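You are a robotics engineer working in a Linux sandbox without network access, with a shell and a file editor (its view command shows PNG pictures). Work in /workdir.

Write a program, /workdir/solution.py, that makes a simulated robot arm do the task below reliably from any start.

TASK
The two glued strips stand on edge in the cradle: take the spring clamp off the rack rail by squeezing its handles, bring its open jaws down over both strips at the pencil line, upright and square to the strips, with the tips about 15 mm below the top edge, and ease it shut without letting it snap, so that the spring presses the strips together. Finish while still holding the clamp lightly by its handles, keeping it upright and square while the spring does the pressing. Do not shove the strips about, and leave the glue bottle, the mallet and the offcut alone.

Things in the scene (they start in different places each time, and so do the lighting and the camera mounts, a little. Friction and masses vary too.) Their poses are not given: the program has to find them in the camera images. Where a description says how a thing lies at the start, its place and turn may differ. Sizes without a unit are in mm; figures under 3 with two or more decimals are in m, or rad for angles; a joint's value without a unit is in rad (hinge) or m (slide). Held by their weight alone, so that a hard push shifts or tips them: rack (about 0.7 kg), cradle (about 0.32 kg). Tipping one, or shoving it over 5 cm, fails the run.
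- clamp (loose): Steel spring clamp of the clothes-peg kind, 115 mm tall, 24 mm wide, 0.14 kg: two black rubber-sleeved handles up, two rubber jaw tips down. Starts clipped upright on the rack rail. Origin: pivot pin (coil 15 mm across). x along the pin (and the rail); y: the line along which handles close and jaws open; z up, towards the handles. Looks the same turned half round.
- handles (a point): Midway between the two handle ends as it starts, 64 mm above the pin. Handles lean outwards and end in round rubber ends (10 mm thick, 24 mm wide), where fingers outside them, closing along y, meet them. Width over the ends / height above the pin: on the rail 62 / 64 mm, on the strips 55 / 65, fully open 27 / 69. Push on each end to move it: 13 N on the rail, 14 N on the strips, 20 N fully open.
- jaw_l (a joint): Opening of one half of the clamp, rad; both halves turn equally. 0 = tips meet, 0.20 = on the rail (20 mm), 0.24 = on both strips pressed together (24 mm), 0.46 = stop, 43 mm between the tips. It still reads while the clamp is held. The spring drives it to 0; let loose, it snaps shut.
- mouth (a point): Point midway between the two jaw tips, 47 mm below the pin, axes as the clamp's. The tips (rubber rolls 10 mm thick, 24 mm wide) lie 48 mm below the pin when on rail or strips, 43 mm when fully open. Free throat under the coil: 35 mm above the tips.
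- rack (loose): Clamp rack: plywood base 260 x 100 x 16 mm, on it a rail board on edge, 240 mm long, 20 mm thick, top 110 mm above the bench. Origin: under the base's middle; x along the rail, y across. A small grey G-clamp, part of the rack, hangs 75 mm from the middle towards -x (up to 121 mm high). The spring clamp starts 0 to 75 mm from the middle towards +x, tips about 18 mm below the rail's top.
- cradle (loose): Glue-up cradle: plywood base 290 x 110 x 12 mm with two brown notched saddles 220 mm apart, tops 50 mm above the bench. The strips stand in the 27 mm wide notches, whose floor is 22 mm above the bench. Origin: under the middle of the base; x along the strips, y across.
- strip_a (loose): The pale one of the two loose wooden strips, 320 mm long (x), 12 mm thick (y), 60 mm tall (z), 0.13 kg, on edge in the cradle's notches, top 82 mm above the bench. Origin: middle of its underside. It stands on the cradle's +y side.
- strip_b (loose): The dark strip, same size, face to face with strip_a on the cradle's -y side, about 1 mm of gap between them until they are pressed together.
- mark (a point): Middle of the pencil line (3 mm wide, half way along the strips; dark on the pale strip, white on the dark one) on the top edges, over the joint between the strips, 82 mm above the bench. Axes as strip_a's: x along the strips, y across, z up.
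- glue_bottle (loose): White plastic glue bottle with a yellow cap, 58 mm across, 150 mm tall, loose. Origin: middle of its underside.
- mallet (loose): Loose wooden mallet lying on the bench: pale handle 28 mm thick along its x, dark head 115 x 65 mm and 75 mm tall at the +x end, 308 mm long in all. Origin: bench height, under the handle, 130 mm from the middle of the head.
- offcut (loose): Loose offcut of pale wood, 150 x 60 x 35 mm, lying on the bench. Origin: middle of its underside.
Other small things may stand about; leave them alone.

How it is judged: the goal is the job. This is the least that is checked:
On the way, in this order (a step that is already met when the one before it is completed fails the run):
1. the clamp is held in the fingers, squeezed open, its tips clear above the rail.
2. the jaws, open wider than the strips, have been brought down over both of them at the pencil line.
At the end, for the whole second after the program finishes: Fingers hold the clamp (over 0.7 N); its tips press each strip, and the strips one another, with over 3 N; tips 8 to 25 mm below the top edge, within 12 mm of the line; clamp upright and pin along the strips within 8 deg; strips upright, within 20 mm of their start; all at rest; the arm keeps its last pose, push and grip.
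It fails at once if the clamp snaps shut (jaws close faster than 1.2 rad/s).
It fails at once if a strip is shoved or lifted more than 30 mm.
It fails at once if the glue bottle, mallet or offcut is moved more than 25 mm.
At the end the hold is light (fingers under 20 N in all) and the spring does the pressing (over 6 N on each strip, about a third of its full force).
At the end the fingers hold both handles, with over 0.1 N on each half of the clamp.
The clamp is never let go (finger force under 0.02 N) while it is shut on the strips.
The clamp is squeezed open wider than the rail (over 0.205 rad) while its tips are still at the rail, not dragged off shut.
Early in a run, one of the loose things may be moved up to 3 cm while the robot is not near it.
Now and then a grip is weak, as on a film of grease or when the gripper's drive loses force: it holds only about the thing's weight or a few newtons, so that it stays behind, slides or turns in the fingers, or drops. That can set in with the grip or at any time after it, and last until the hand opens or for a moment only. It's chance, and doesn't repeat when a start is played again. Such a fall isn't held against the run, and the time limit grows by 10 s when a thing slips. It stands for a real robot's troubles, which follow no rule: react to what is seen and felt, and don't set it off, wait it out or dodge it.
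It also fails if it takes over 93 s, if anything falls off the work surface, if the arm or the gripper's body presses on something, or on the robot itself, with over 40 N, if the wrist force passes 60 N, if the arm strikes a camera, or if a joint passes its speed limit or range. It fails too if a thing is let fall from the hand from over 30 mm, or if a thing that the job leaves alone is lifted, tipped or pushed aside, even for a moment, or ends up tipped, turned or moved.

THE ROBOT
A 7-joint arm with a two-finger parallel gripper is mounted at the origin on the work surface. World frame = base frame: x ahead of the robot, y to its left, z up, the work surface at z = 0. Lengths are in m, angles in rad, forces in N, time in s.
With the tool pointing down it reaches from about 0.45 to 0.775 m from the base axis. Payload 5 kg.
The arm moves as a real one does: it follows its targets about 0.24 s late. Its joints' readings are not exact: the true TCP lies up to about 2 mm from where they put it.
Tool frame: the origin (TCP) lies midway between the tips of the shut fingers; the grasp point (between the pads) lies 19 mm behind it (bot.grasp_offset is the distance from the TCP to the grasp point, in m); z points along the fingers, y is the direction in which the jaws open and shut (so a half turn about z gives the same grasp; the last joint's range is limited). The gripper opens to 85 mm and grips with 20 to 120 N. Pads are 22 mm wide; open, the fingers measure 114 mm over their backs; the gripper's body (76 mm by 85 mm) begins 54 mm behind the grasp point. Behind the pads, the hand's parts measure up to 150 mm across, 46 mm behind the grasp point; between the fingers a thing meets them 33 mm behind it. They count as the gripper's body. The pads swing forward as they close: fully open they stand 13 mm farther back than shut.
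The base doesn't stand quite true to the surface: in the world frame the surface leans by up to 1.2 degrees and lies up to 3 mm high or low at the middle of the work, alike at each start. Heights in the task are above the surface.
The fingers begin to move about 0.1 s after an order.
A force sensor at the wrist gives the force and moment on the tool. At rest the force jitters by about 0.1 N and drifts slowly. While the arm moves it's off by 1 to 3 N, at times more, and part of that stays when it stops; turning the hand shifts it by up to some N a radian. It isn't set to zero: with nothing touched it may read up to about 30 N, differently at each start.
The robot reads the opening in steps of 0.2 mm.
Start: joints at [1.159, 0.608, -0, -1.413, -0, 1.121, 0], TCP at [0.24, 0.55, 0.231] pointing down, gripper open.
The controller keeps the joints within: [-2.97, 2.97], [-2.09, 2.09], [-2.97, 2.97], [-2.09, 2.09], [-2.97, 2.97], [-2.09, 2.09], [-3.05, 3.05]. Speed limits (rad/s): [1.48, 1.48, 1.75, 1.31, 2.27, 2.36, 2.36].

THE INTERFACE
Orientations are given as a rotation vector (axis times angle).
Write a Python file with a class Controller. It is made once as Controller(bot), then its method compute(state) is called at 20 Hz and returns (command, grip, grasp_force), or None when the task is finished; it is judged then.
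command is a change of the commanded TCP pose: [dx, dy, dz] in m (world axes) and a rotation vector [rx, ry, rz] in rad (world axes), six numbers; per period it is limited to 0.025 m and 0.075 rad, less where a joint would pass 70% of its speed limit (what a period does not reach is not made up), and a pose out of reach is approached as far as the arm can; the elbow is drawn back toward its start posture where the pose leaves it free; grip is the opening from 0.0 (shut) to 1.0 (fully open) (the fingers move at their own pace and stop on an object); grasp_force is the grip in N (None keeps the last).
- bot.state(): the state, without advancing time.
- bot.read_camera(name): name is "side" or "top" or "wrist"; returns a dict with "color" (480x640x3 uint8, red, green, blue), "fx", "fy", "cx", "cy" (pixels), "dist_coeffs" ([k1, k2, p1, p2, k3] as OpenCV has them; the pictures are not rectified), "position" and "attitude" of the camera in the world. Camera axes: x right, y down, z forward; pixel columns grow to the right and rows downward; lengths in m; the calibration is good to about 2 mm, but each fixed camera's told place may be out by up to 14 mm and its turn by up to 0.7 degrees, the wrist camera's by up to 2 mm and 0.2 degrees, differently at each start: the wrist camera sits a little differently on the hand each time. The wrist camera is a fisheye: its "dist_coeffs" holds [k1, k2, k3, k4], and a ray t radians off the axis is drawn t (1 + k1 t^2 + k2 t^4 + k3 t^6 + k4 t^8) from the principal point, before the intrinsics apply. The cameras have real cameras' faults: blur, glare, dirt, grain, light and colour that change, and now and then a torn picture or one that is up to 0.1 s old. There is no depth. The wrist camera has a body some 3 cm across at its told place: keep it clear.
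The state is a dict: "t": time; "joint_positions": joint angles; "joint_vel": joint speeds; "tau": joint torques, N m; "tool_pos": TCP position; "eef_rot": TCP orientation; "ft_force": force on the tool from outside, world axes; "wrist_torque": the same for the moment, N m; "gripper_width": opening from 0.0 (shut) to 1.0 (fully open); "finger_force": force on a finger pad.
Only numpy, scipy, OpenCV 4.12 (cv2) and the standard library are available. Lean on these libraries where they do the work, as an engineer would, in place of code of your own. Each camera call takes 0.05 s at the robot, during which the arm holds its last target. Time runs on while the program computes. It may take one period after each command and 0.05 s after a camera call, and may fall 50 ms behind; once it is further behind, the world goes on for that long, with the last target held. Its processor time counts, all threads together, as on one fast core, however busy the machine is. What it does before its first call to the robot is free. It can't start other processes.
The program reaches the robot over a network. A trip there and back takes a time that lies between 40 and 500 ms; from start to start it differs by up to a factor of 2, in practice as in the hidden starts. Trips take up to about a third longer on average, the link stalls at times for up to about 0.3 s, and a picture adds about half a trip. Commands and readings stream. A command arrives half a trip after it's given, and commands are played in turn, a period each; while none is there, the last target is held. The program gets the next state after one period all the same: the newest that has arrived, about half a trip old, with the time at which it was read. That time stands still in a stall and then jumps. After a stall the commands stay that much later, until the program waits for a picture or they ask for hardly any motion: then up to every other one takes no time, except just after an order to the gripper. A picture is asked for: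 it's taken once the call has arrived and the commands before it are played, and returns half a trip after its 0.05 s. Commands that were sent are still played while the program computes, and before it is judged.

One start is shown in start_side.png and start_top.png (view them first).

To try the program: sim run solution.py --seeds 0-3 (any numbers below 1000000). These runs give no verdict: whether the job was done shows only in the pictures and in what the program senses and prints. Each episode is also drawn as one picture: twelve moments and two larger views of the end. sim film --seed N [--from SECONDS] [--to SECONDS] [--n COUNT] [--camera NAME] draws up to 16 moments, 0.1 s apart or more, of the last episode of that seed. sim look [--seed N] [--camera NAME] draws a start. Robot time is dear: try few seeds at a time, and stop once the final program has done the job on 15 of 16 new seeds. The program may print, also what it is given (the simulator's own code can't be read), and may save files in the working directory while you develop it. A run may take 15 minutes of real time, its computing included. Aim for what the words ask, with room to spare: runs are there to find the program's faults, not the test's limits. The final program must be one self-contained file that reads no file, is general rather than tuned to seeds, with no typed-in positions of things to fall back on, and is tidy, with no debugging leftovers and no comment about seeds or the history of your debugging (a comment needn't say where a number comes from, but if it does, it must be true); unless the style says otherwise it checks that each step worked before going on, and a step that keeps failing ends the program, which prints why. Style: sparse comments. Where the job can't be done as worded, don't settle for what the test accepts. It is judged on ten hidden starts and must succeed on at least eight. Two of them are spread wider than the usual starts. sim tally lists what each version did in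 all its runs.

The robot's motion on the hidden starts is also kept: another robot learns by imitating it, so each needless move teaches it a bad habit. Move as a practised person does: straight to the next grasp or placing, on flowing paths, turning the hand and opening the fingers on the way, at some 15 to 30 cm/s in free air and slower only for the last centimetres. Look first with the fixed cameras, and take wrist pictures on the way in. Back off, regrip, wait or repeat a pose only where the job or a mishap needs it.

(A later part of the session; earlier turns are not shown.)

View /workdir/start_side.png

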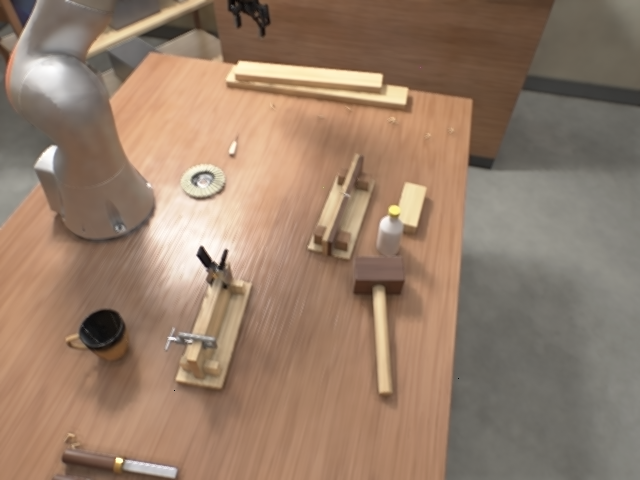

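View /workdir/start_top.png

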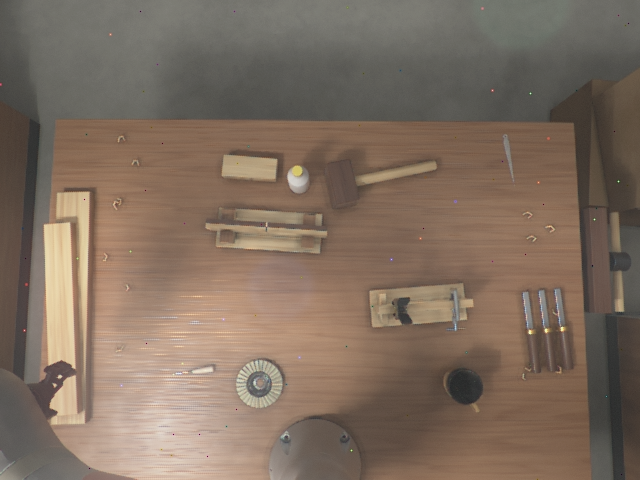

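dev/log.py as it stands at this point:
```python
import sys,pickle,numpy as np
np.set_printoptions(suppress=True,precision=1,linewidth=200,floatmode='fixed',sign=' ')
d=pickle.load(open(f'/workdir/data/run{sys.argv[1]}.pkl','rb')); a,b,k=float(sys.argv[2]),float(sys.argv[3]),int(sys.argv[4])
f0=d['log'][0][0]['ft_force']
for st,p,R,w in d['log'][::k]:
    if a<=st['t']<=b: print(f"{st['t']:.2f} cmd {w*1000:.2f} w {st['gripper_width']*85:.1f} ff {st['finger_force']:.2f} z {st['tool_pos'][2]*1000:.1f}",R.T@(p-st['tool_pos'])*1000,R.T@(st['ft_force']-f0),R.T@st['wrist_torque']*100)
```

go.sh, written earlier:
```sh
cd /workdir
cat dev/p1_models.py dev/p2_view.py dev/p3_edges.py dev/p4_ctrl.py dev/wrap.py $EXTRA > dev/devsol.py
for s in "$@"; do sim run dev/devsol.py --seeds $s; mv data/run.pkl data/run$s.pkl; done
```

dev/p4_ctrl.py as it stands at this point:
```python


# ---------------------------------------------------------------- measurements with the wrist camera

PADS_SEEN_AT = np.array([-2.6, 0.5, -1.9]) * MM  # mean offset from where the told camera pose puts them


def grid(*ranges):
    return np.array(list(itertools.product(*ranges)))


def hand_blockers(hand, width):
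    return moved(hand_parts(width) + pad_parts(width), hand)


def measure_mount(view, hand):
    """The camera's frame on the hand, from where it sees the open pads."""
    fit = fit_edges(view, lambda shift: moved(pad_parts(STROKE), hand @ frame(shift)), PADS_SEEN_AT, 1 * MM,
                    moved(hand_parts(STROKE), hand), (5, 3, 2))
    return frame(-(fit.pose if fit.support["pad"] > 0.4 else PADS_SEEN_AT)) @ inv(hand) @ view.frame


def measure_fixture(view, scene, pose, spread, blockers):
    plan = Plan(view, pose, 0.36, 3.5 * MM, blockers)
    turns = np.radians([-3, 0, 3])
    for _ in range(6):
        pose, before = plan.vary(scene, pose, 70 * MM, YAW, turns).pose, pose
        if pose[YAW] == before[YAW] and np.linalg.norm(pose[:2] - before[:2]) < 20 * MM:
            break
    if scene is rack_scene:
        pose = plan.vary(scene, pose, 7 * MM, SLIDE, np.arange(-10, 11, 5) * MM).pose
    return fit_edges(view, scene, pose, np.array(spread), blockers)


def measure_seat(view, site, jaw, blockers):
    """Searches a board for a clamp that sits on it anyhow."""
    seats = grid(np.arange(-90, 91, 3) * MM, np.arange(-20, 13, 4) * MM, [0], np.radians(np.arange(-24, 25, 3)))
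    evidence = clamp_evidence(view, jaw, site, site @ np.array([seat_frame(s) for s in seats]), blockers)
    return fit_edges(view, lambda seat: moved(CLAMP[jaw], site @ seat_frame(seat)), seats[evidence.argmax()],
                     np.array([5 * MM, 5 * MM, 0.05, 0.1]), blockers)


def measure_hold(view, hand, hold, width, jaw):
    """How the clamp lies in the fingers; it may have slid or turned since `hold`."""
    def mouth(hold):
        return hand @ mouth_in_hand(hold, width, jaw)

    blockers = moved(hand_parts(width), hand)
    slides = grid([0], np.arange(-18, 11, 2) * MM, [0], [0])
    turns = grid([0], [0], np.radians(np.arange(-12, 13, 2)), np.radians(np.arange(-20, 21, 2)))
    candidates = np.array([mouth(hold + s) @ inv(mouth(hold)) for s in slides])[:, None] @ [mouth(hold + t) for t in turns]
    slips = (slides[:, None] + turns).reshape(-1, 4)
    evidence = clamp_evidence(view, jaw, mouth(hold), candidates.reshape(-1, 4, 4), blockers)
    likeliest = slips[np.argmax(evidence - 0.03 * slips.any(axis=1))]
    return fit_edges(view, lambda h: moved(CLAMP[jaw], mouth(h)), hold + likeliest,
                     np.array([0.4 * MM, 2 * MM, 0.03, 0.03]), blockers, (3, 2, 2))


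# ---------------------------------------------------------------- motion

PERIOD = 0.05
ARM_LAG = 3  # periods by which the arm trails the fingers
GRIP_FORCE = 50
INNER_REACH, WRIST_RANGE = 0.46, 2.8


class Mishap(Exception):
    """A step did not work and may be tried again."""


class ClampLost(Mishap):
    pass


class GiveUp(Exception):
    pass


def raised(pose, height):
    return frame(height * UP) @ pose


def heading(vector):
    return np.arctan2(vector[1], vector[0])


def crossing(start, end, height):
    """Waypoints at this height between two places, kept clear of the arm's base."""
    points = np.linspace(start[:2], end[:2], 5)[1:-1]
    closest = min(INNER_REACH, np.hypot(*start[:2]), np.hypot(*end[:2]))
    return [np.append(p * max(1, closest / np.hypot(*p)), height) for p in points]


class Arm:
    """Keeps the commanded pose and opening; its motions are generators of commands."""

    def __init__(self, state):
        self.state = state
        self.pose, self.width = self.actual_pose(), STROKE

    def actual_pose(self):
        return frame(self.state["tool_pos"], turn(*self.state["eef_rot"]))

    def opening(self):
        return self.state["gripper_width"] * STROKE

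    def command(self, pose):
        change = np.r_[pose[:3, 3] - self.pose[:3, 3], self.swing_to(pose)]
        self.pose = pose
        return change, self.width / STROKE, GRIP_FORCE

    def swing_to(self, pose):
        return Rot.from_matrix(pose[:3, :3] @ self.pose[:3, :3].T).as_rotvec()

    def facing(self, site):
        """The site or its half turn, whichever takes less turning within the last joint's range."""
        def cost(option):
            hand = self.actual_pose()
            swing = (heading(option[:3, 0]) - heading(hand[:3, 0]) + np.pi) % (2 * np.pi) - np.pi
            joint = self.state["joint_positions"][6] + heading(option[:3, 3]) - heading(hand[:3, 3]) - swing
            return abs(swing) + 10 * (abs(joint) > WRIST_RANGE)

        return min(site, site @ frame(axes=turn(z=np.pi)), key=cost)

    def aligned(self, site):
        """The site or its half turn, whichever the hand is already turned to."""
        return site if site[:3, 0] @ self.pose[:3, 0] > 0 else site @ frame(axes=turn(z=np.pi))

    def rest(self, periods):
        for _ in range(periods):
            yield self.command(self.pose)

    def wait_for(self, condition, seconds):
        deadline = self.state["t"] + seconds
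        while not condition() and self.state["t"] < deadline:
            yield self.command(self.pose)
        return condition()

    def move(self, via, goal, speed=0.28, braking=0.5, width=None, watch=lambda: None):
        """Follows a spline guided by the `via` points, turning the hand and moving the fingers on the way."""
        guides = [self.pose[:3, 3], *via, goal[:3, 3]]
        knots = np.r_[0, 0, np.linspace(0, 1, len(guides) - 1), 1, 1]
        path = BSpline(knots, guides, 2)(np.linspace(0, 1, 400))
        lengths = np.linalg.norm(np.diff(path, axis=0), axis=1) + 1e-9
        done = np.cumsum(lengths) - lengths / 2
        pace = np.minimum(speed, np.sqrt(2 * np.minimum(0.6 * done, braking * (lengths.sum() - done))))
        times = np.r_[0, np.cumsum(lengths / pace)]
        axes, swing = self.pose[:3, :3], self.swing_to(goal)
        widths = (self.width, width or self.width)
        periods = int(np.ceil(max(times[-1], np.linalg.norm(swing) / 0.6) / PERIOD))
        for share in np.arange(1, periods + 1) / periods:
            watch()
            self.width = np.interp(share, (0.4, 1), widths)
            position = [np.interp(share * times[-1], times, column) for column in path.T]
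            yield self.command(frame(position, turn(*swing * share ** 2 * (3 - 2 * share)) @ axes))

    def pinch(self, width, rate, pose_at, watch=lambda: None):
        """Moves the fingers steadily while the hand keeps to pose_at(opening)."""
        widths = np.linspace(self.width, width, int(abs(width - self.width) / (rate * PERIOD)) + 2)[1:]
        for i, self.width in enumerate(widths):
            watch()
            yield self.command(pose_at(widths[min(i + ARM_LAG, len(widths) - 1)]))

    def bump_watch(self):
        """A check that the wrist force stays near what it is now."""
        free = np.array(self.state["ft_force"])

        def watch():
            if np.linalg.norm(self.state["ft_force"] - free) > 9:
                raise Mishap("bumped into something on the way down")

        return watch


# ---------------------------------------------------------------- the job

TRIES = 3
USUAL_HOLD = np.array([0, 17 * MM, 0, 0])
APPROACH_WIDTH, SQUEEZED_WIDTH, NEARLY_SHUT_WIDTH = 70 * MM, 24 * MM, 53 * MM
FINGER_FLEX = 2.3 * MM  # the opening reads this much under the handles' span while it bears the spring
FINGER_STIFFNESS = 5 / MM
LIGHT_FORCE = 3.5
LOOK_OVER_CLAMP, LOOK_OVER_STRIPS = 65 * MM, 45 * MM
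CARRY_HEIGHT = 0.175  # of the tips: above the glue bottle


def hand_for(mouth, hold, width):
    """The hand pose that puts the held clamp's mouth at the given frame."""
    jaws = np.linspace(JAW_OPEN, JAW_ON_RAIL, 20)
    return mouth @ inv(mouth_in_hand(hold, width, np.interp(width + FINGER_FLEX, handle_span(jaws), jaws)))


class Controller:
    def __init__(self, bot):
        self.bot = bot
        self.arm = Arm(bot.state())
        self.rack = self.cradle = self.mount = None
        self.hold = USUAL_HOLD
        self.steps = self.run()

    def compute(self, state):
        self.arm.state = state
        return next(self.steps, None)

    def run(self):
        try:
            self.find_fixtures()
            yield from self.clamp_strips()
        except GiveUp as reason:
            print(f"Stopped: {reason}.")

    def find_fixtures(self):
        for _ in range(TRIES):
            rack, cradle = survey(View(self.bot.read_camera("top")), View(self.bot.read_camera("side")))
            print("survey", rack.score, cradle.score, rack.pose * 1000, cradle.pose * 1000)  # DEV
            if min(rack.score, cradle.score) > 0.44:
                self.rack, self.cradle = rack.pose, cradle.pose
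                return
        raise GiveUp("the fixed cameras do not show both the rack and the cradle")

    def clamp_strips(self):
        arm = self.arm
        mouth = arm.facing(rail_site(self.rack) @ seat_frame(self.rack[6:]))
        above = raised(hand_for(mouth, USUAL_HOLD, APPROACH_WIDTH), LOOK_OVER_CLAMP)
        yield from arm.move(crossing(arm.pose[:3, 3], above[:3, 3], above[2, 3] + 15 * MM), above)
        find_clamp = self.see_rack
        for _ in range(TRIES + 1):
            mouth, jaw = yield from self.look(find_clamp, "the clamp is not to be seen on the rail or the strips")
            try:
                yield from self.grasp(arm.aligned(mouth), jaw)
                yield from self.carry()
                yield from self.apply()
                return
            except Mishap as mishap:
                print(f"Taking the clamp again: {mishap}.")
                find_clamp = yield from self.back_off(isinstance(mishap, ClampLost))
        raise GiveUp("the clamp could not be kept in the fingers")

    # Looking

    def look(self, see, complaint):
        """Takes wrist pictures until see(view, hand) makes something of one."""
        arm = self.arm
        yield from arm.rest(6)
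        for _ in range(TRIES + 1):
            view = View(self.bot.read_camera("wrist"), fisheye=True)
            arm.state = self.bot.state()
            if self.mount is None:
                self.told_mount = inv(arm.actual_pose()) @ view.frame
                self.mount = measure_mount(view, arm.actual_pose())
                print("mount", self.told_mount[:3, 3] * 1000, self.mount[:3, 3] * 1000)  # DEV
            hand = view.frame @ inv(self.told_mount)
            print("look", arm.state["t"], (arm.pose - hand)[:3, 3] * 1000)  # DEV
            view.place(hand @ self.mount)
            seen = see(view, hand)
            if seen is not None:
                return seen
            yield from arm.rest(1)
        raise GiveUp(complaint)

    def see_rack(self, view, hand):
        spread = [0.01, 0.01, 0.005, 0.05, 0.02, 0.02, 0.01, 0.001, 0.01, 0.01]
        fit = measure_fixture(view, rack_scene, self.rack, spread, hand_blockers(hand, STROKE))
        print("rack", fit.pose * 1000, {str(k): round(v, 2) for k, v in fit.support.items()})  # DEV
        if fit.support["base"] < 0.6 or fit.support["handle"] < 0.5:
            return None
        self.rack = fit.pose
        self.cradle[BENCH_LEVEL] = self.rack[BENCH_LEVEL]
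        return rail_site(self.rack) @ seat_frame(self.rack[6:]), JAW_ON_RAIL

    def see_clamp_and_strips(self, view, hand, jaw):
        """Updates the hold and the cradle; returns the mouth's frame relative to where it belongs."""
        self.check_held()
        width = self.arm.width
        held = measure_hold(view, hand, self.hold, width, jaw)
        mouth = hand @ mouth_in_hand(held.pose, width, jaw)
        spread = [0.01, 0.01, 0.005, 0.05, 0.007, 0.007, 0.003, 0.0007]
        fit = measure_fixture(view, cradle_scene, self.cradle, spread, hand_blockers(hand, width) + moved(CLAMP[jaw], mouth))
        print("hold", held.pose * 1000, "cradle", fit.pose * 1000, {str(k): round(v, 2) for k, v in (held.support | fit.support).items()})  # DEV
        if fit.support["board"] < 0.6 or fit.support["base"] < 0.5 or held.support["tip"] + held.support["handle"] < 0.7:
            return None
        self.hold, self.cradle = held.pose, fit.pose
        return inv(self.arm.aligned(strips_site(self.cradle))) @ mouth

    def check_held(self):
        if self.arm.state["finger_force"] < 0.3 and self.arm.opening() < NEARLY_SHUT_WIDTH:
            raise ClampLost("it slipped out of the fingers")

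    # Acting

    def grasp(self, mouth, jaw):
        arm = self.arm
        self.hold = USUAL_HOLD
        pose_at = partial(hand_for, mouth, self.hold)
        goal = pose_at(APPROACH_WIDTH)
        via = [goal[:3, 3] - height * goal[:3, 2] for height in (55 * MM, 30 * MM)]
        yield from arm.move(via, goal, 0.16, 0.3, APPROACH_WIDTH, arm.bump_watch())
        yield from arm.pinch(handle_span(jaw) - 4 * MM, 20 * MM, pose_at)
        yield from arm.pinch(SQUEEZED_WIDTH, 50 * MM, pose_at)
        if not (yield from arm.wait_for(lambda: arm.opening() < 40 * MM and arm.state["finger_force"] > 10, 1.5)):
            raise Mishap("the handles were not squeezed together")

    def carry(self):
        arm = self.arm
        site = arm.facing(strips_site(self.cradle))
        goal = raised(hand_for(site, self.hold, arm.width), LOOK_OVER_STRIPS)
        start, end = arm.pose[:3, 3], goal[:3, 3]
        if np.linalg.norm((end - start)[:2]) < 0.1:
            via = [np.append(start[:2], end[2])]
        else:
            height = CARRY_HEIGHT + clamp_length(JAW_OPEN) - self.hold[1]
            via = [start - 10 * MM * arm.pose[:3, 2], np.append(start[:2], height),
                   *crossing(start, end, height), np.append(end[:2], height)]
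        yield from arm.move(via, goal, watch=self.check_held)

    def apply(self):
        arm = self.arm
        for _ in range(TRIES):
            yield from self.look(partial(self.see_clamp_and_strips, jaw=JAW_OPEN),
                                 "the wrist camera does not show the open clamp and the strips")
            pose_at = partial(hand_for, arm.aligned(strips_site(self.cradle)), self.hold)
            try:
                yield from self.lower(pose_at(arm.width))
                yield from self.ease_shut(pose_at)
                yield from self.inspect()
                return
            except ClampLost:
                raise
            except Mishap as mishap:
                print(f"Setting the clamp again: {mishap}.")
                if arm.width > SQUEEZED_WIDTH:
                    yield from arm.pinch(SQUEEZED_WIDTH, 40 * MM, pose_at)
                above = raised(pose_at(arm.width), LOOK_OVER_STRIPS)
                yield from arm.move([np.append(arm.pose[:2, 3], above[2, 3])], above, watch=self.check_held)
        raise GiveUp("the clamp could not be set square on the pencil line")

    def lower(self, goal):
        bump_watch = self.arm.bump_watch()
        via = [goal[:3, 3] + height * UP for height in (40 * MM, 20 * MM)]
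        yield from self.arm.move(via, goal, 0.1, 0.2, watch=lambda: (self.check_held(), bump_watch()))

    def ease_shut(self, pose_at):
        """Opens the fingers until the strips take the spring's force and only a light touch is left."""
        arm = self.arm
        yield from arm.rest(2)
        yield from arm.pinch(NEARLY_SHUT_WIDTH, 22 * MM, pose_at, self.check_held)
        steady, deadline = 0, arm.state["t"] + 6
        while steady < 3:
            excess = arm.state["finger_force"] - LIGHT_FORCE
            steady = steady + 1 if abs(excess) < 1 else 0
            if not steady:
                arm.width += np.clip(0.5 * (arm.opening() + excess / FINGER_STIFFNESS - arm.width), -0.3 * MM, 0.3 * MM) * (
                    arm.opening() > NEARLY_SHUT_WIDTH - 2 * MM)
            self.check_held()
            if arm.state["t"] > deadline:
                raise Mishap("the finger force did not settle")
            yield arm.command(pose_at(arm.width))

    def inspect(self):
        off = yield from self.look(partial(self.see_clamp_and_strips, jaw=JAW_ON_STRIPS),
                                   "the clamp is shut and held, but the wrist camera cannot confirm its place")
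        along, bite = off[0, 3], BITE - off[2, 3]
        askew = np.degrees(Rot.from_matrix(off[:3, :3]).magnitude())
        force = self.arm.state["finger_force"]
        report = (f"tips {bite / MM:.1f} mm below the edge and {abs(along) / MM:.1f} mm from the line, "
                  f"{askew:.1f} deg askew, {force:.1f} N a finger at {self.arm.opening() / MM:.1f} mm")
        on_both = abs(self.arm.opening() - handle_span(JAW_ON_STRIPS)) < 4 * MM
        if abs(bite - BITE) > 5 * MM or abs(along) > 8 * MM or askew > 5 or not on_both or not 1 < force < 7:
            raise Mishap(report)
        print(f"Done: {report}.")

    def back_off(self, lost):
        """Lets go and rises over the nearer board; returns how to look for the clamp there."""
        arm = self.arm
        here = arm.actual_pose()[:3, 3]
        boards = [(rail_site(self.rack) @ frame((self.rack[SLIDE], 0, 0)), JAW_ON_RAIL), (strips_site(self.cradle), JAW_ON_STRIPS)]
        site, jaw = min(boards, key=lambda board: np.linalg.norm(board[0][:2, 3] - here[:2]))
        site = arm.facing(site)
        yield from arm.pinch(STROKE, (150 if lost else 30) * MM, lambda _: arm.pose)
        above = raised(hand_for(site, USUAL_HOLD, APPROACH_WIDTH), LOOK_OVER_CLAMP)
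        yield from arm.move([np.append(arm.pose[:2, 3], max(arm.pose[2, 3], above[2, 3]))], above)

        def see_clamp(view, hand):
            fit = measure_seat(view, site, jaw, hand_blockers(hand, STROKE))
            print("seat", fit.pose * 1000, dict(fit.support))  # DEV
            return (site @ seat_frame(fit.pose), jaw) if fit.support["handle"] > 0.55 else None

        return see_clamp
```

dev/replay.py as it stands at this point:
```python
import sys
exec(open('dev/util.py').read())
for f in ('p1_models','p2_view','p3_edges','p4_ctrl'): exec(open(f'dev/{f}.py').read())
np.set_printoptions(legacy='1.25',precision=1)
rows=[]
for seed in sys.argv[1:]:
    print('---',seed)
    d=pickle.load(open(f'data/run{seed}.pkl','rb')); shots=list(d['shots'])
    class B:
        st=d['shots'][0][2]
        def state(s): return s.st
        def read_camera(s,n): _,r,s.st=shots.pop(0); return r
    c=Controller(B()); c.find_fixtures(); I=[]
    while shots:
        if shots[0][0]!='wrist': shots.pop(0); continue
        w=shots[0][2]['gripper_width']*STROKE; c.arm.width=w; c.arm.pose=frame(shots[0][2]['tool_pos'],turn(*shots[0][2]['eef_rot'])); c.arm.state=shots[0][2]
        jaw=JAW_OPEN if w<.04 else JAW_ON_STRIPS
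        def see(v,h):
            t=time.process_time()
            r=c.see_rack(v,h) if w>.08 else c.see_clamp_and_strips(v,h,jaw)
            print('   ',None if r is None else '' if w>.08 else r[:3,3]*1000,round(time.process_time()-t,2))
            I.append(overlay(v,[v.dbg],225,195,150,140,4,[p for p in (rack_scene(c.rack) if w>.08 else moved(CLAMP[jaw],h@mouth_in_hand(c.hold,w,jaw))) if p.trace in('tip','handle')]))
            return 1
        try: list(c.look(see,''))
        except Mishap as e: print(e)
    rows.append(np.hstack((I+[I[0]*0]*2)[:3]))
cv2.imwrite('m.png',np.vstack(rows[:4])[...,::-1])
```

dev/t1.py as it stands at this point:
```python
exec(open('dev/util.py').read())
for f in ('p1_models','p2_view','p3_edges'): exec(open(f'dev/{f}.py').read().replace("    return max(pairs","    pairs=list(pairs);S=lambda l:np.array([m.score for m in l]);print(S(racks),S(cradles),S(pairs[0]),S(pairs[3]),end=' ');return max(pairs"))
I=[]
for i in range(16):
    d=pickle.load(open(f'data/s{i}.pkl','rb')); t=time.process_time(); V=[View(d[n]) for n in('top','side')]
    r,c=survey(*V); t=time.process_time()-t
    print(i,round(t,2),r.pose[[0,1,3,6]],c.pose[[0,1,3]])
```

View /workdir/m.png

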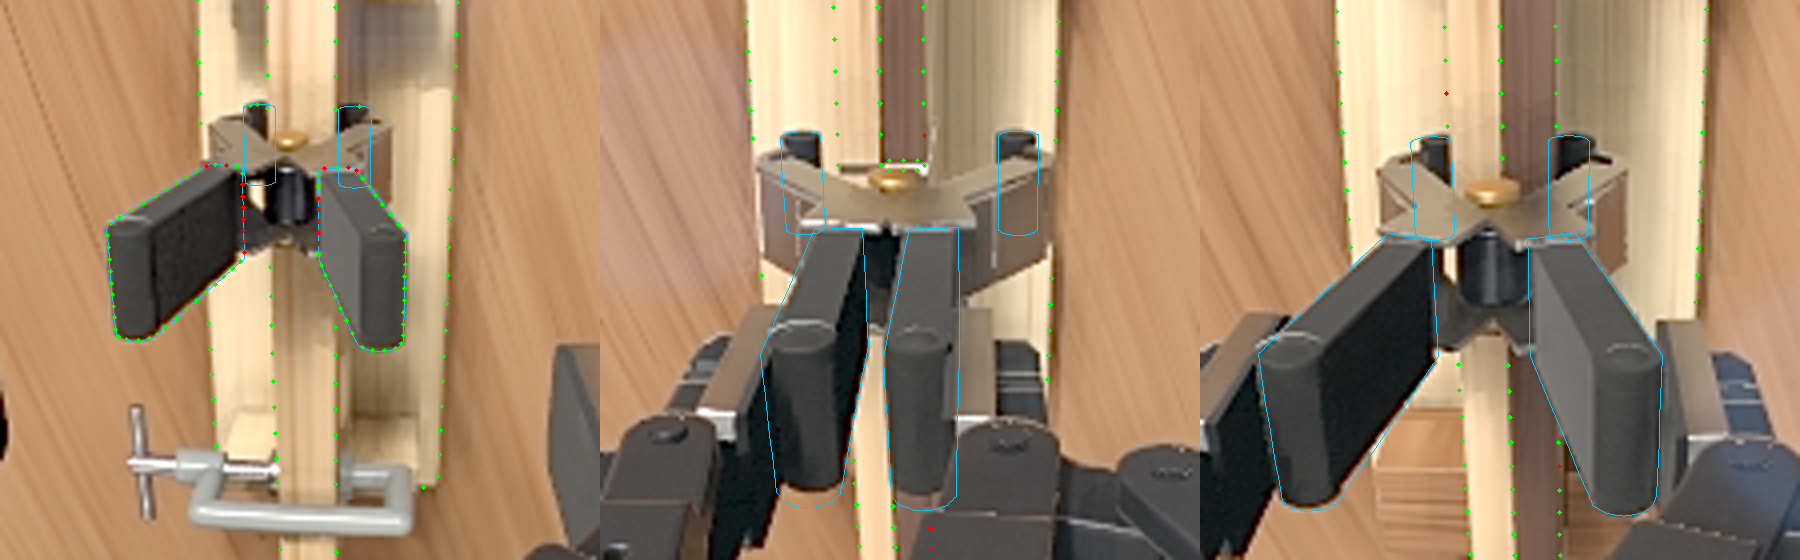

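```bash
cd /workdir; python3 - <<'E'
s=open('dev/p4_ctrl.py').read()
def rep(a,b):
    global s
    assert a in s,a
    s=s.replace(a,b)
rep('def measure_hold(view, hand, hold, width, jaw):','def measure_hold(view, hand, hold, width, jaw, scenery):')
rep('0.03 * slips','0.015 * slips')
rep('moved(CLAMP[jaw], mouth(h)), hold','moved(CLAMP[jaw], mouth(h)) + scenery, hold')
rep('blockers, (3, 2, 2))','blockers, (5, 3, 2, 2))')
rep('measure_hold(view, hand, self.hold, width, jaw)','measure_hold(view, hand, self.hold, width, jaw, [p._replace(trace=None) for p in cradle_scene(self.cradle)])')
a=s.index('            if self.mount is None:'); b=s.index('            hand = view.frame @ inv(self.told')
s=s[:a]+s[b:]
rep('''            view.place(hand @ self.mount)
''','''            if np.linalg.norm((arm.pose - hand)[:3, 3]) > 5 * MM:  # still moving, or held short by a limit
                yield from arm.rest(12)
                arm.pose = arm.actual_pose()
                continue
            view.place(hand @ self.mount)
''')
rep('self.rack = self.cradle = self.mount = None','self.rack = self.cradle = self.mount = self.told_mount = None')
rep('''            self.find_fixtures()
''','''            self.calibrate_wrist_camera()
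            self.find_fixtures()
''')
rep('''    def find_fixtures(self):''','''    def calibrate_wrist_camera(self):
        view = View(self.bot.read_camera("wrist"), fisheye=True)
        self.told_mount = inv(self.arm.pose) @ view.frame
        self.mount = frame(-measure_pads(view, self.arm.pose)) @ self.told_mount

    def find_fixtures(self):''')
rep('''def measure_mount(view, hand):
    """The camera's frame on the hand, from where it sees the open pads."""''','''def measure_pads(view, hand):
    """How far the open pads seem displaced, which shows the error in the camera's told place."""''')
rep('return frame(-(fit.pose if fit.support["pad"] > 0.4 else PADS_SEEN_AT)) @ inv(hand) @ view.frame','return fit.pose if fit.support["pad"] > 0.6 else PADS_SEEN_AT')
a=s.index('            steady = steady + 1'); b=s.index('            self.check_held()\n            if arm.state["t"] > deadline')
s=s[:a]+'''            steady = steady + 1 if abs(excess) < 1.5 else 0
            if not steady:
                step = arm.opening() + FINGER_DROOP + excess / FINGER_STIFFNESS - arm.width
                arm.width += np.clip(step, 0.01 * MM, 0.3 * MM) if excess > 0 else np.clip(step, -0.3 * MM, 0)
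'''+s[b:]
rep('FINGER_STIFFNESS = 5 / MM\n','FINGER_DROOP = 0.1 * MM  # and this much under the order at a light hold\nFINGER_STIFFNESS = 5 / MM\n')
rep('= 70 * MM, 24 * MM, 53 * MM','= 72 * MM, 24 * MM, 53.5 * MM')
open('dev/p4_ctrl.py','w').write(s)
s=open('dev/replay.py').read()
rep("c.find_fixtures()","c.calibrate_wrist_camera(); c.find_fixtures()")
open('dev/replay.py','w').write(s)
E
rm data/run2.pkl; bash dev/go.sh 1 6 12; python3 dev/log.py 1 11 30 2 | tail -32
```

```text
seed 1: ran (17.37 s, 1.23 s of it while the program computed)
  peaks (forces smoothed over 0.04 s; joint_speed as a share of its limit): {'wrist_N': 2.94, 'joint_speed': 0.42}
  printed:
    survey 0.7602919936180115 0.7164756804704666 [ 580.67 -198.35    0.   1954.77    0.      0.     32.      0.      0.      0.  ] [ 594.    306.      0.   1448.62    0.      0.      0.      0.  ]
    look 5.6917 [ 0.82 -1.89 -0.14]
    rack [ 594.24 -218.13   -2.4  1929.13   -6.91  -16.73   30.34    0.15   -8.48    4.  ] {'base': 1.0, 'handle': 0.86, 'tip': 1.0, 'board': 0.98}
    look 11.475 [ 0.06  0.38 -1.71]
    hold [ -0.21  20.86   8.32 -11.47] cradle [ 609.76  288.16   -5.39 1451.42   -7.46  -20.9     0.4     0.52] {'handle': 0.64, 'tip': 1.0, 'base': 1.0, 'board': 0.99}
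    look 15.8 [ 0.02 -0.01 -0.  ]
    hold [-0.18 17.08 23.86 -2.14] cradle [ 609.88  288.42   -7.11 1452.91   -6.74  -22.34    0.73    0.68] {'handle': 0.58, 'tip': 1.0, 'base': 1.0, 'board': 0.86}
    Done: tips 17.2 mm below the edge and 1.6 mm from the line, 0.8 deg askew, 2.8 N a finger at 56.3 mm.
seed 1 drawn, picture: /workdir/pics/film_21_1.png
1 run
seed 6: ran (15.99 s, 1.27 s of it while the program computed)
  peaks (forces smoothed over 0.04 s; joint_speed as a share of its limit): {'wrist_N': 3.24, 'joint_speed': 0.43}
  printed:
    survey 0.519898321479559 0.7427612245082855 [ 418.68  311.03    0.   1466.08    0.      0.     18.      0.      0.      0.  ] [ 630.35 -234.      0.   1064.65    0.      0.      0.      0.  ]
    look 4.1083 [ 1.07 -1.38 -0.33]
    rack [ 425.75  320.15   -7.68 1469.39   -4.72  -20.34   15.62    0.3    -0.12    1.  ] {'base': 1.0, 'board': 0.95, 'handle': 0.73, 'tip': 1.0}
    look 10.2 [ 0.18 -0.36 -1.75]
    hold [-0.04 17.14 -5.07  5.05] cradle [ 636.16 -229.94   -2.19 1051.28   -5.2   -23.59    0.2     0.36] {'handle': 0.72, 'tip': 1.0, 'base': 1.0, 'board': 0.88, 'line': 1.0}
    look 14.4417 [ 0.01 -0.    0.01]
    hold [-0.14 16.47 17.84  4.35] cradle [ 636.39 -229.6    -2.73 1051.65   -7.32  -25.44    0.71    0.66] {'handle': 0.55, 'tip': 1.0, 'base': 1.0, 'board': 0.9}
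    Done: tips 15.3 mm below the edge and 1.0 mm from the line, 0.8 deg askew, 3.1 N a finger at 56.3 mm.
seed 6 drawn, picture: /workdir/pics/film_22_6.png
1 run
seed 12: ran (17.62 s, 1.21 s of it while the program computed)
  peaks (forces smoothed over 0.04 s; joint_speed as a share of its limit): {'wrist_N': 3.14, 'joint_speed': 0.45}
  printed:
    survey 0.7688038051128387 0.7115530669689178 [ 432.   -180.      0.   1326.45    0.      0.     63.      0.      0.      0.  ] [ 558.    319.68    0.   1413.72    0.      0.      0.      0.  ]
    look 5.8583 [-0.14 -1.99 -0.16]
    rack [ 434.28 -194.49   -4.79 1311.8    -5.2   -20.94   68.49   -0.02   -3.72    2.03] {'base': 0.98, 'tip': 1.0, 'handle': 0.77, 'board': 0.74}
    look 11.575 [ 0.13  0.35 -1.73]
    hold [-0.16 16.45  3.43  1.08] cradle [ 559.76  310.74   -7.1  1420.7    -5.51  -23.77    0.31    0.33] {'tip': 1.0, 'handle': 0.53, 'base': 1.0, 'line': 1.0, 'board': 0.95}
    look 16.0333 [ 0.02 -0.   -0.  ]
    hold [-0.11 16.33 29.52  0.1 ] cradle [ 559.67  310.77   -8.   1419.7    -5.09  -24.54    0.69    0.39] {'tip': 1.0, 'handle': 0.56, 'base': 1.0, 'board': 0.92}
    Done: tips 14.4 mm below the edge and 0.2 mm from the line, 0.8 deg askew, 2.6 N a finger at 56.3 mm.
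seed 12 drawn, picture: /workdir/pics/film_23_12.png
1 run
12.29 cmd 24.00 w 24.5 ff 27.85 z 195.1 [-6.6  6.6 36.9] [ 0.4  0.7  0.6] [ 0.7 -5.0  5.3]
12.39 cmd 24.00 w 24.5 ff 27.85 z 188.5 [-3.0  2.8 34.2] [-0.1  1.2  0.9] [-0.6 -8.1  4.6]
12.49 cmd 24.00 w 24.5 ff 27.84 z 180.3 [-1.1  0.8 28.2] [ 0.3  0.1  0.9] [ 0.4 -6.7  3.9]
12.59 cmd 24.00 w 24.5 ff 27.84 z 172.1 [-0.3  0.1 20.4] [ 1.2  0.8  1.5] [ 1.9 -4.6  4.4]
12.69 cmd 25.09 w 24.5 ff 27.84 z 164.9 [-0.1 -0.1 13.2] [ 0.5  0.1  1.3] [ 2.6 -4.9  4.4]
12.79 cmd 27.28 w 24.5 ff 27.84 z 159.3 [ 0.0 -0.1  7.6] [ 0.2  0.1  1.6] [ 3.5 -4.8  3.7]
12.89 cmd 29.46 w 24.5 ff 27.84 z 155.5 [ 0.0 -0.0  3.8] [ 0.7  0.8  1.8] [ 3.2 -4.0  5.6]
12.99 cmd 31.65 w 24.5 ff 27.84 z 153.4 [ 0.0  0.0  1.8] [ 0.2  0.7  1.5] [ 3.7 -3.7  5.0]
13.09 cmd 33.83 w 26.2 ff 19.53 z 152.4 [ 0.1 -0.0  1.1] [ 0.9  0.4  1.5] [ 3.2 -3.9  4.4]
13.19 cmd 36.02 w 28.3 ff 19.08 z 152.0 [ 0.0  0.0  0.9] [ 0.5  0.2  1.3] [ 3.5 -3.6  4.2]
13.29 cmd 38.20 w 30.6 ff 18.63 z 151.7 [ 0.0  0.0  0.9] [ 0.7  0.4  1.1] [ 3.4 -3.5  4.5]
13.39 cmd 40.39 w 32.7 ff 18.19 z 151.6 [ 0.0  0.0  1.1] [ 0.7  0.4  1.2] [ 3.4 -3.7  4.6]
13.49 cmd 42.57 w 34.9 ff 17.75 z 151.4 [ 0.0  0.0  1.3] [ 0.7  0.3  1.1] [ 3.2 -3.0  4.6]
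13.59 cmd 44.76 w 37.2 ff 17.31 z 151.2 [ 0.0  0.0  1.6] [ 0.5  0.5  1.2] [ 2.5 -3.6  4.7]
13.69 cmd 46.94 w 39.3 ff 16.87 z 151.0 [ 0.0  0.0  1.8] [ 0.7  0.5  1.3] [ 2.6 -3.4  4.6]
13.79 cmd 49.13 w 41.4 ff 16.43 z 150.7 [ 0.0  0.0  2.1] [ 0.8  0.6  1.5] [ 3.2 -4.1  5.1]
13.89 cmd 51.31 w 43.7 ff 15.98 z 150.3 [ 0.0  0.0  2.0] [ 0.7  0.4  1.6] [ 3.8 -3.9  4.5]
13.99 cmd 53.50 w 45.8 ff 15.54 z 149.9 [ 0.0  0.0  1.6] [ 0.8  0.6  1.4] [ 3.1 -3.9  4.1]
14.09 cmd 53.52 w 48.0 ff 15.09 z 149.5 [ 0.0  0.0  1.2] [ 0.9  0.4  1.3] [ 3.1 -3.9  4.3]
14.19 cmd 53.54 w 50.3 ff 14.64 z 149.0 [ 0.0  0.0  0.7] [ 0.7  0.7  1.0] [ 2.8 -3.5  4.6]
14.29 cmd 53.90 w 52.4 ff 14.14 z 148.6 [ 0.0  0.0  0.4] [ 1.0  0.5  1.2] [-2.9 -3.6  4.2]
14.39 cmd 54.50 w 53.6 ff 13.87 z 148.4 [ 0.0  0.0  0.4] [ 0.7  0.3  1.2] [ 1.0 -4.0  4.3]
14.48 cmd 55.10 w 53.6 ff 13.87 z 148.3 [ 0.0  0.0  0.5] [ 0.8  0.2  1.3] [ 1.0 -3.9  4.1]
14.59 cmd 55.70 w 53.6 ff 13.75 z 148.3 [ 0.0  0.0  0.6] [ 0.8  0.3  1.2] [ 1.1 -4.0  4.0]
14.69 cmd 56.25 w 54.2 ff 13.19 z 148.2 [ 0.0  0.0  0.7] [ 0.7  0.4  1.8] [ 0.4 -3.3  4.1]
14.79 cmd 56.34 w 54.8 ff 10.59 z 148.0 [ 0.0  0.1  0.5] [ 0.6  0.5  2.2] [-1.2 -3.7  3.8]
14.89 cmd 56.36 w 55.4 ff 7.59 z 147.8 [ 0.1  0.1  0.4] [ 0.8  0.3  2.3] [ 1.9 -3.2  4.2]
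14.99 cmd 56.37 w 56.0 ff 4.54 z 147.7 [ 0.0  0.1  0.2] [ 0.8  0.2  2.1] [ 3.0 -3.4  4.6]
15.09 cmd 56.37 w 56.3 ff 2.96 z 147.5 [ 0.0  0.1  0.1] [ 0.6  0.2  1.2] [ 5.2 -4.5  4.5]
15.18 cmd 56.37 w 56.3 ff 2.81 z 147.5 [ 0.0  0.0  0.0] [ 0.5  0.0  0.5] [ 8.0 -3.7  4.1]
15.29 cmd 56.37 w 56.3 ff 2.75 z 147.5 [ 0.0  0.0  0.0] [ 0.6  0.0  0.0] [ 8.9 -4.2  3.9]
15.39 cmd 56.37 w 56.3 ff 2.77 z 147.5 [ 0.0  0.0  0.0] [ 0.6 -0.0 -0.2] [ 9.4 -3.8  4.1]
```

```bash
cd /workdir; python3 dev/replay.py 1 6 12 >/dev/null
```

View /workdir/m.png

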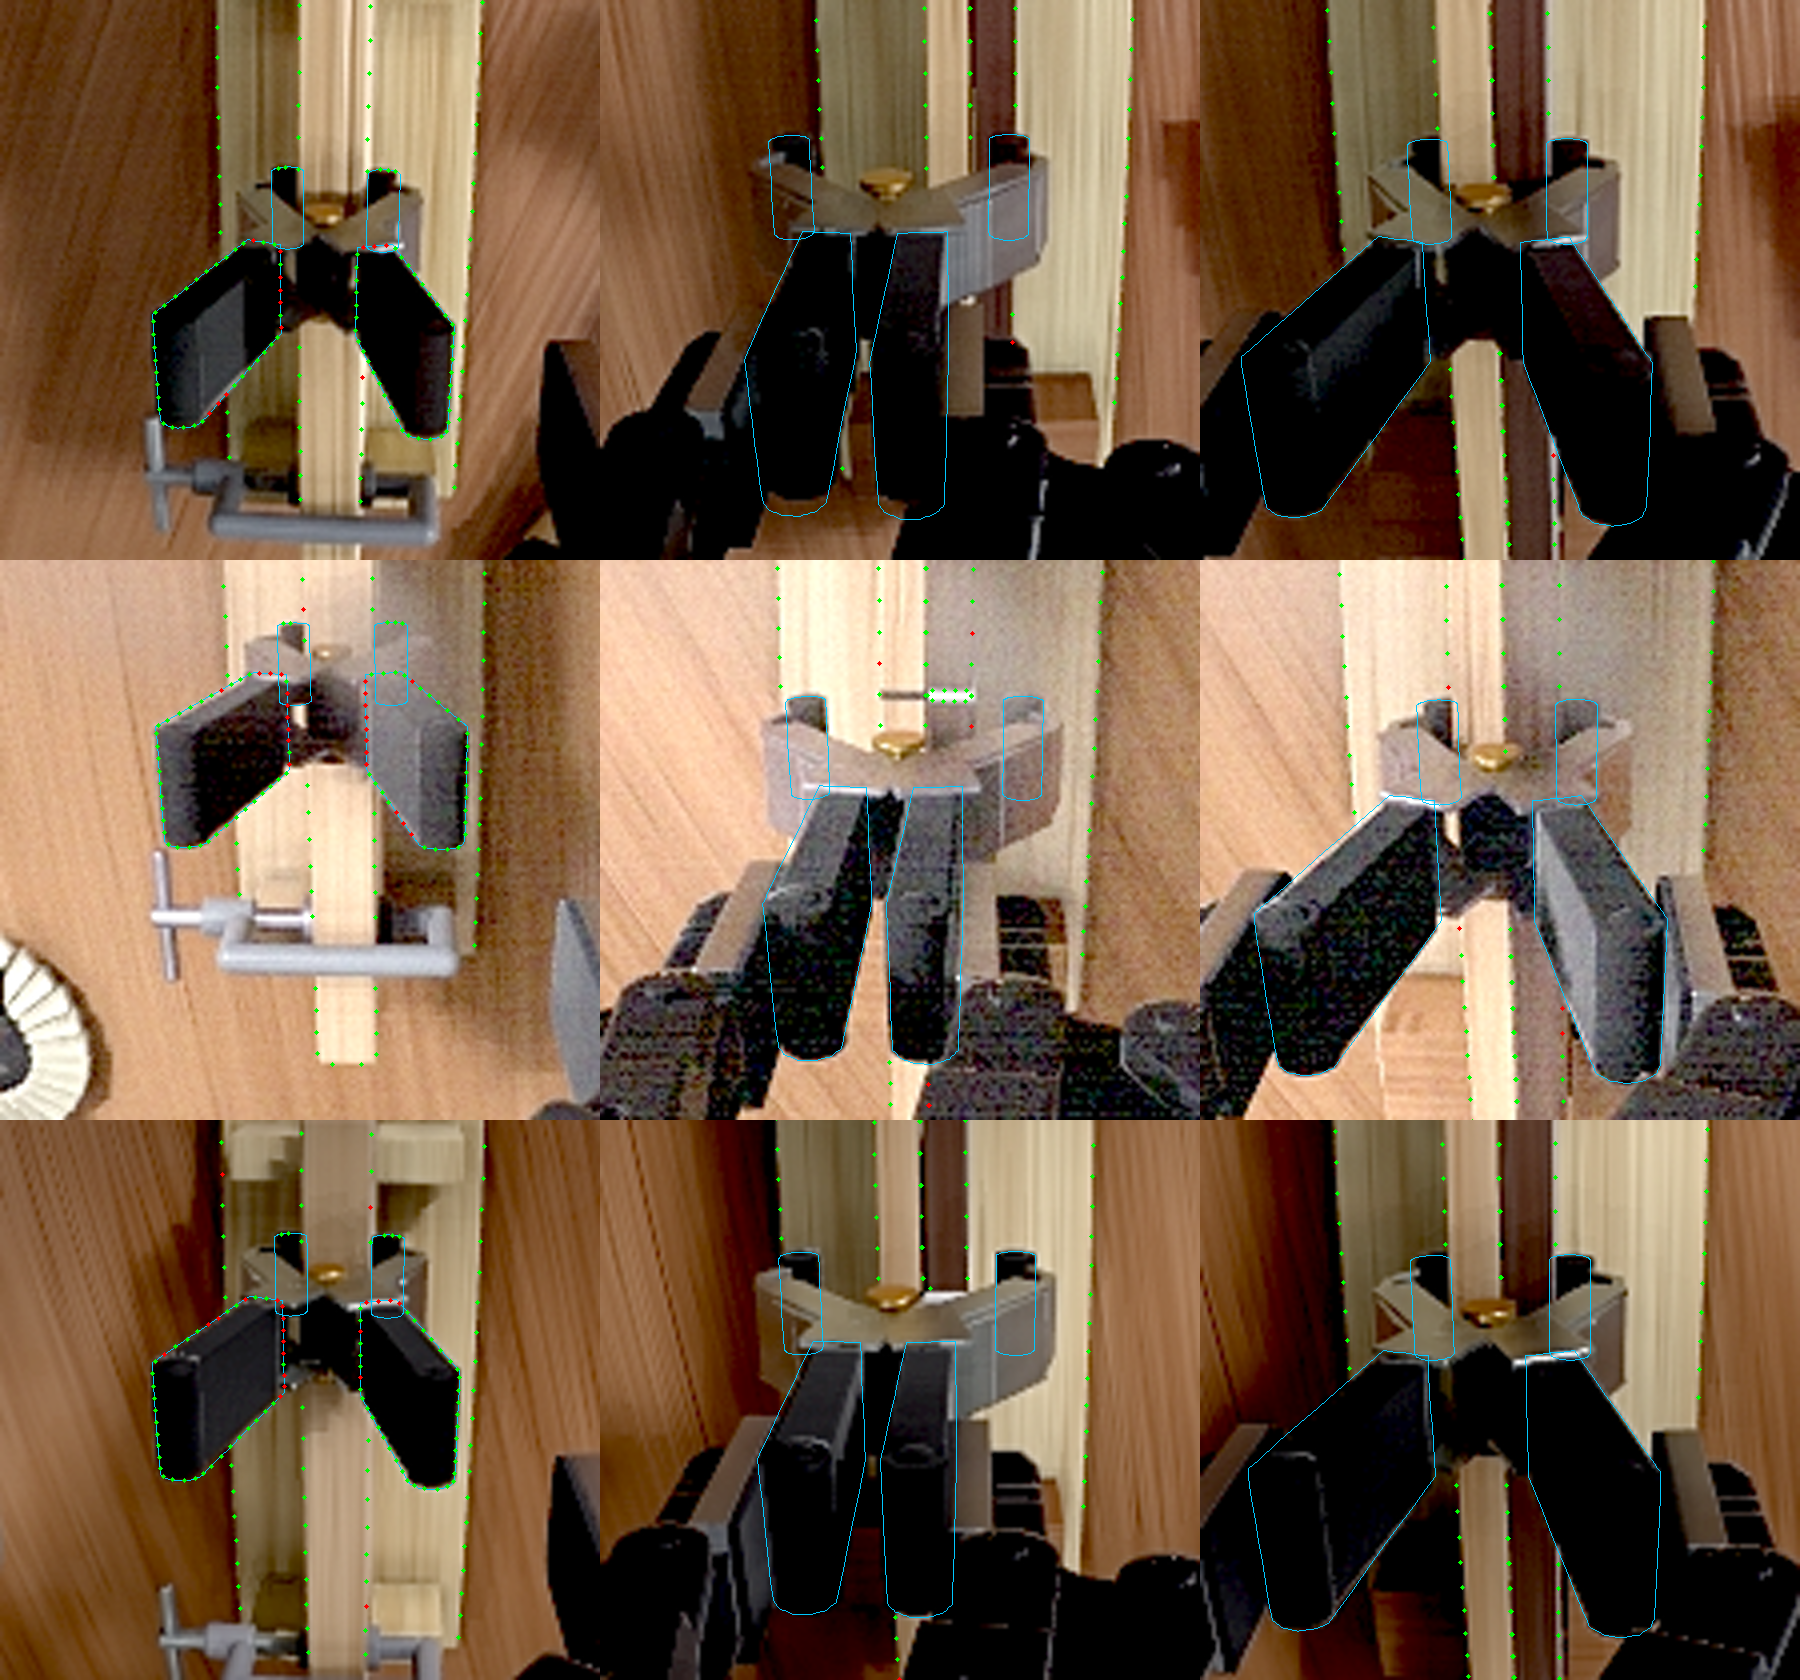

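```bash
cd /workdir; cat > dev/t7.py <<'E'
exec(open('dev/util.py').read())
for f in ('p1_models','p2_view','p3_edges','p4_ctrl'): exec(open(f'dev/{f}.py').read())
def cp(jaw,g):
    swing = turn(z=jaw - JAW_ON_RAIL)[:2, :2]; pin = np.array([0, TIP_ARM * np.cos(TIP_SPLAY + jaw)])
    parts=[p for p in CLAMP[jaw] if p.trace is None]
    for profile,width,trace in [(RING*5+(15+g[0],-48),24,'tip'),(RING*5+(26,64),24,'handle'),([(9.5+g[1],19+g[3]),(18+g[2],16+g[3]),(30+g[4],62.4),(22+g[5],65.6)],24+g[6],'handle')]:
        sw=np.array(profile)@swing.T*MM; parts+=[prism(sw*(s,1)+pin,width*MM,RUBBER,trace) for s in(-1,1)]
    return parts
A=[];I=[]
for seed in (1,6,12):
    S=[s for s in pickle.load(open(f'data/run{seed}.pkl','rb'))['shots'] if s[0]=='wrist']
    v=View(S[0][1],True); H=frame(S[0][2]['tool_pos'],turn(*S[0][2]['eef_rot'])); told=inv(H)@v.frame; mount=frame(-measure_pads(v,H))@told
    for (n,sh,st),jaw in zip(S[2:],(JAW_OPEN,JAW_ON_STRIPS)):
        v=View(sh,True); H=v.frame@inv(told); v.place(H@mount); w=st['gripper_width']*STROKE
        f=fit_edges(v,lambda p:moved(cp(jaw,p[4:]),H@mouth_in_hand(p[:4],w,jaw)),np.r_[USUAL_HOLD,np.zeros(7)],np.r_[.0005,.0005,.02,.005,np.ones(7)*1.5],moved(hand_parts(w),H),(4,3,2,2))
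        print(seed,f.pose[:4]*1000,f.pose[4:],dict(f.support).values()); A.append(f.pose[4:]); I.append(overlay(v,[v.dbg],230,215,120,120,5))
print(np.median(A,0))
cv2.imwrite('m.png',np.vstack([np.hstack(I[::2]),np.hstack(I[1::2])])[...,::-1])
E
python3 dev/t7.py
```

View /workdir/m.png

```text
1 [-0.06 17.1  10.8  -1.11] [ 0.18 -0.19 -0.24  1.45  0.63 -0.65 -1.08] dict_values([np.float64(0.5775862068965517), np.float64(1.0)])
1 [ 0.02 17.12 22.25  0.28] [ 1.48  0.13 -0.22  0.81  0.19 -0.23  0.31] dict_values([np.float64(0.45555555555555555), np.float64(1.0)])
6 [-0.39 17.1  -6.8   1.07] [ 0.1   0.15 -0.4   1.33 -0.01 -0.31 -1.4 ] dict_values([np.float64(0.8053097345132744), np.float64(1.0)])
6 [-0.46 16.89 -6.9   0.68] [ 0.22  0.97  0.28  1.76  0.92 -0.13 -0.77] dict_values([np.float64(0.8055555555555556), np.float64(0.7692307692307693)])
12 [-0.02 16.96  3.9   0.79] [ 0.03 -0.42 -0.25  0.93 -0.41 -0.93  0.22] dict_values([np.float64(0.6083333333333333), np.float64(1.0)])
12 [ 0.17 17.21 22.73  0.86] [ 1.06  0.73  0.25  1.94  0.7  -0.04 -0.73] dict_values([np.float64(0.5248618784530387), np.float64(1.0)])
[ 0.2   0.14 -0.23  1.39  0.41 -0.27 -0.75]
```

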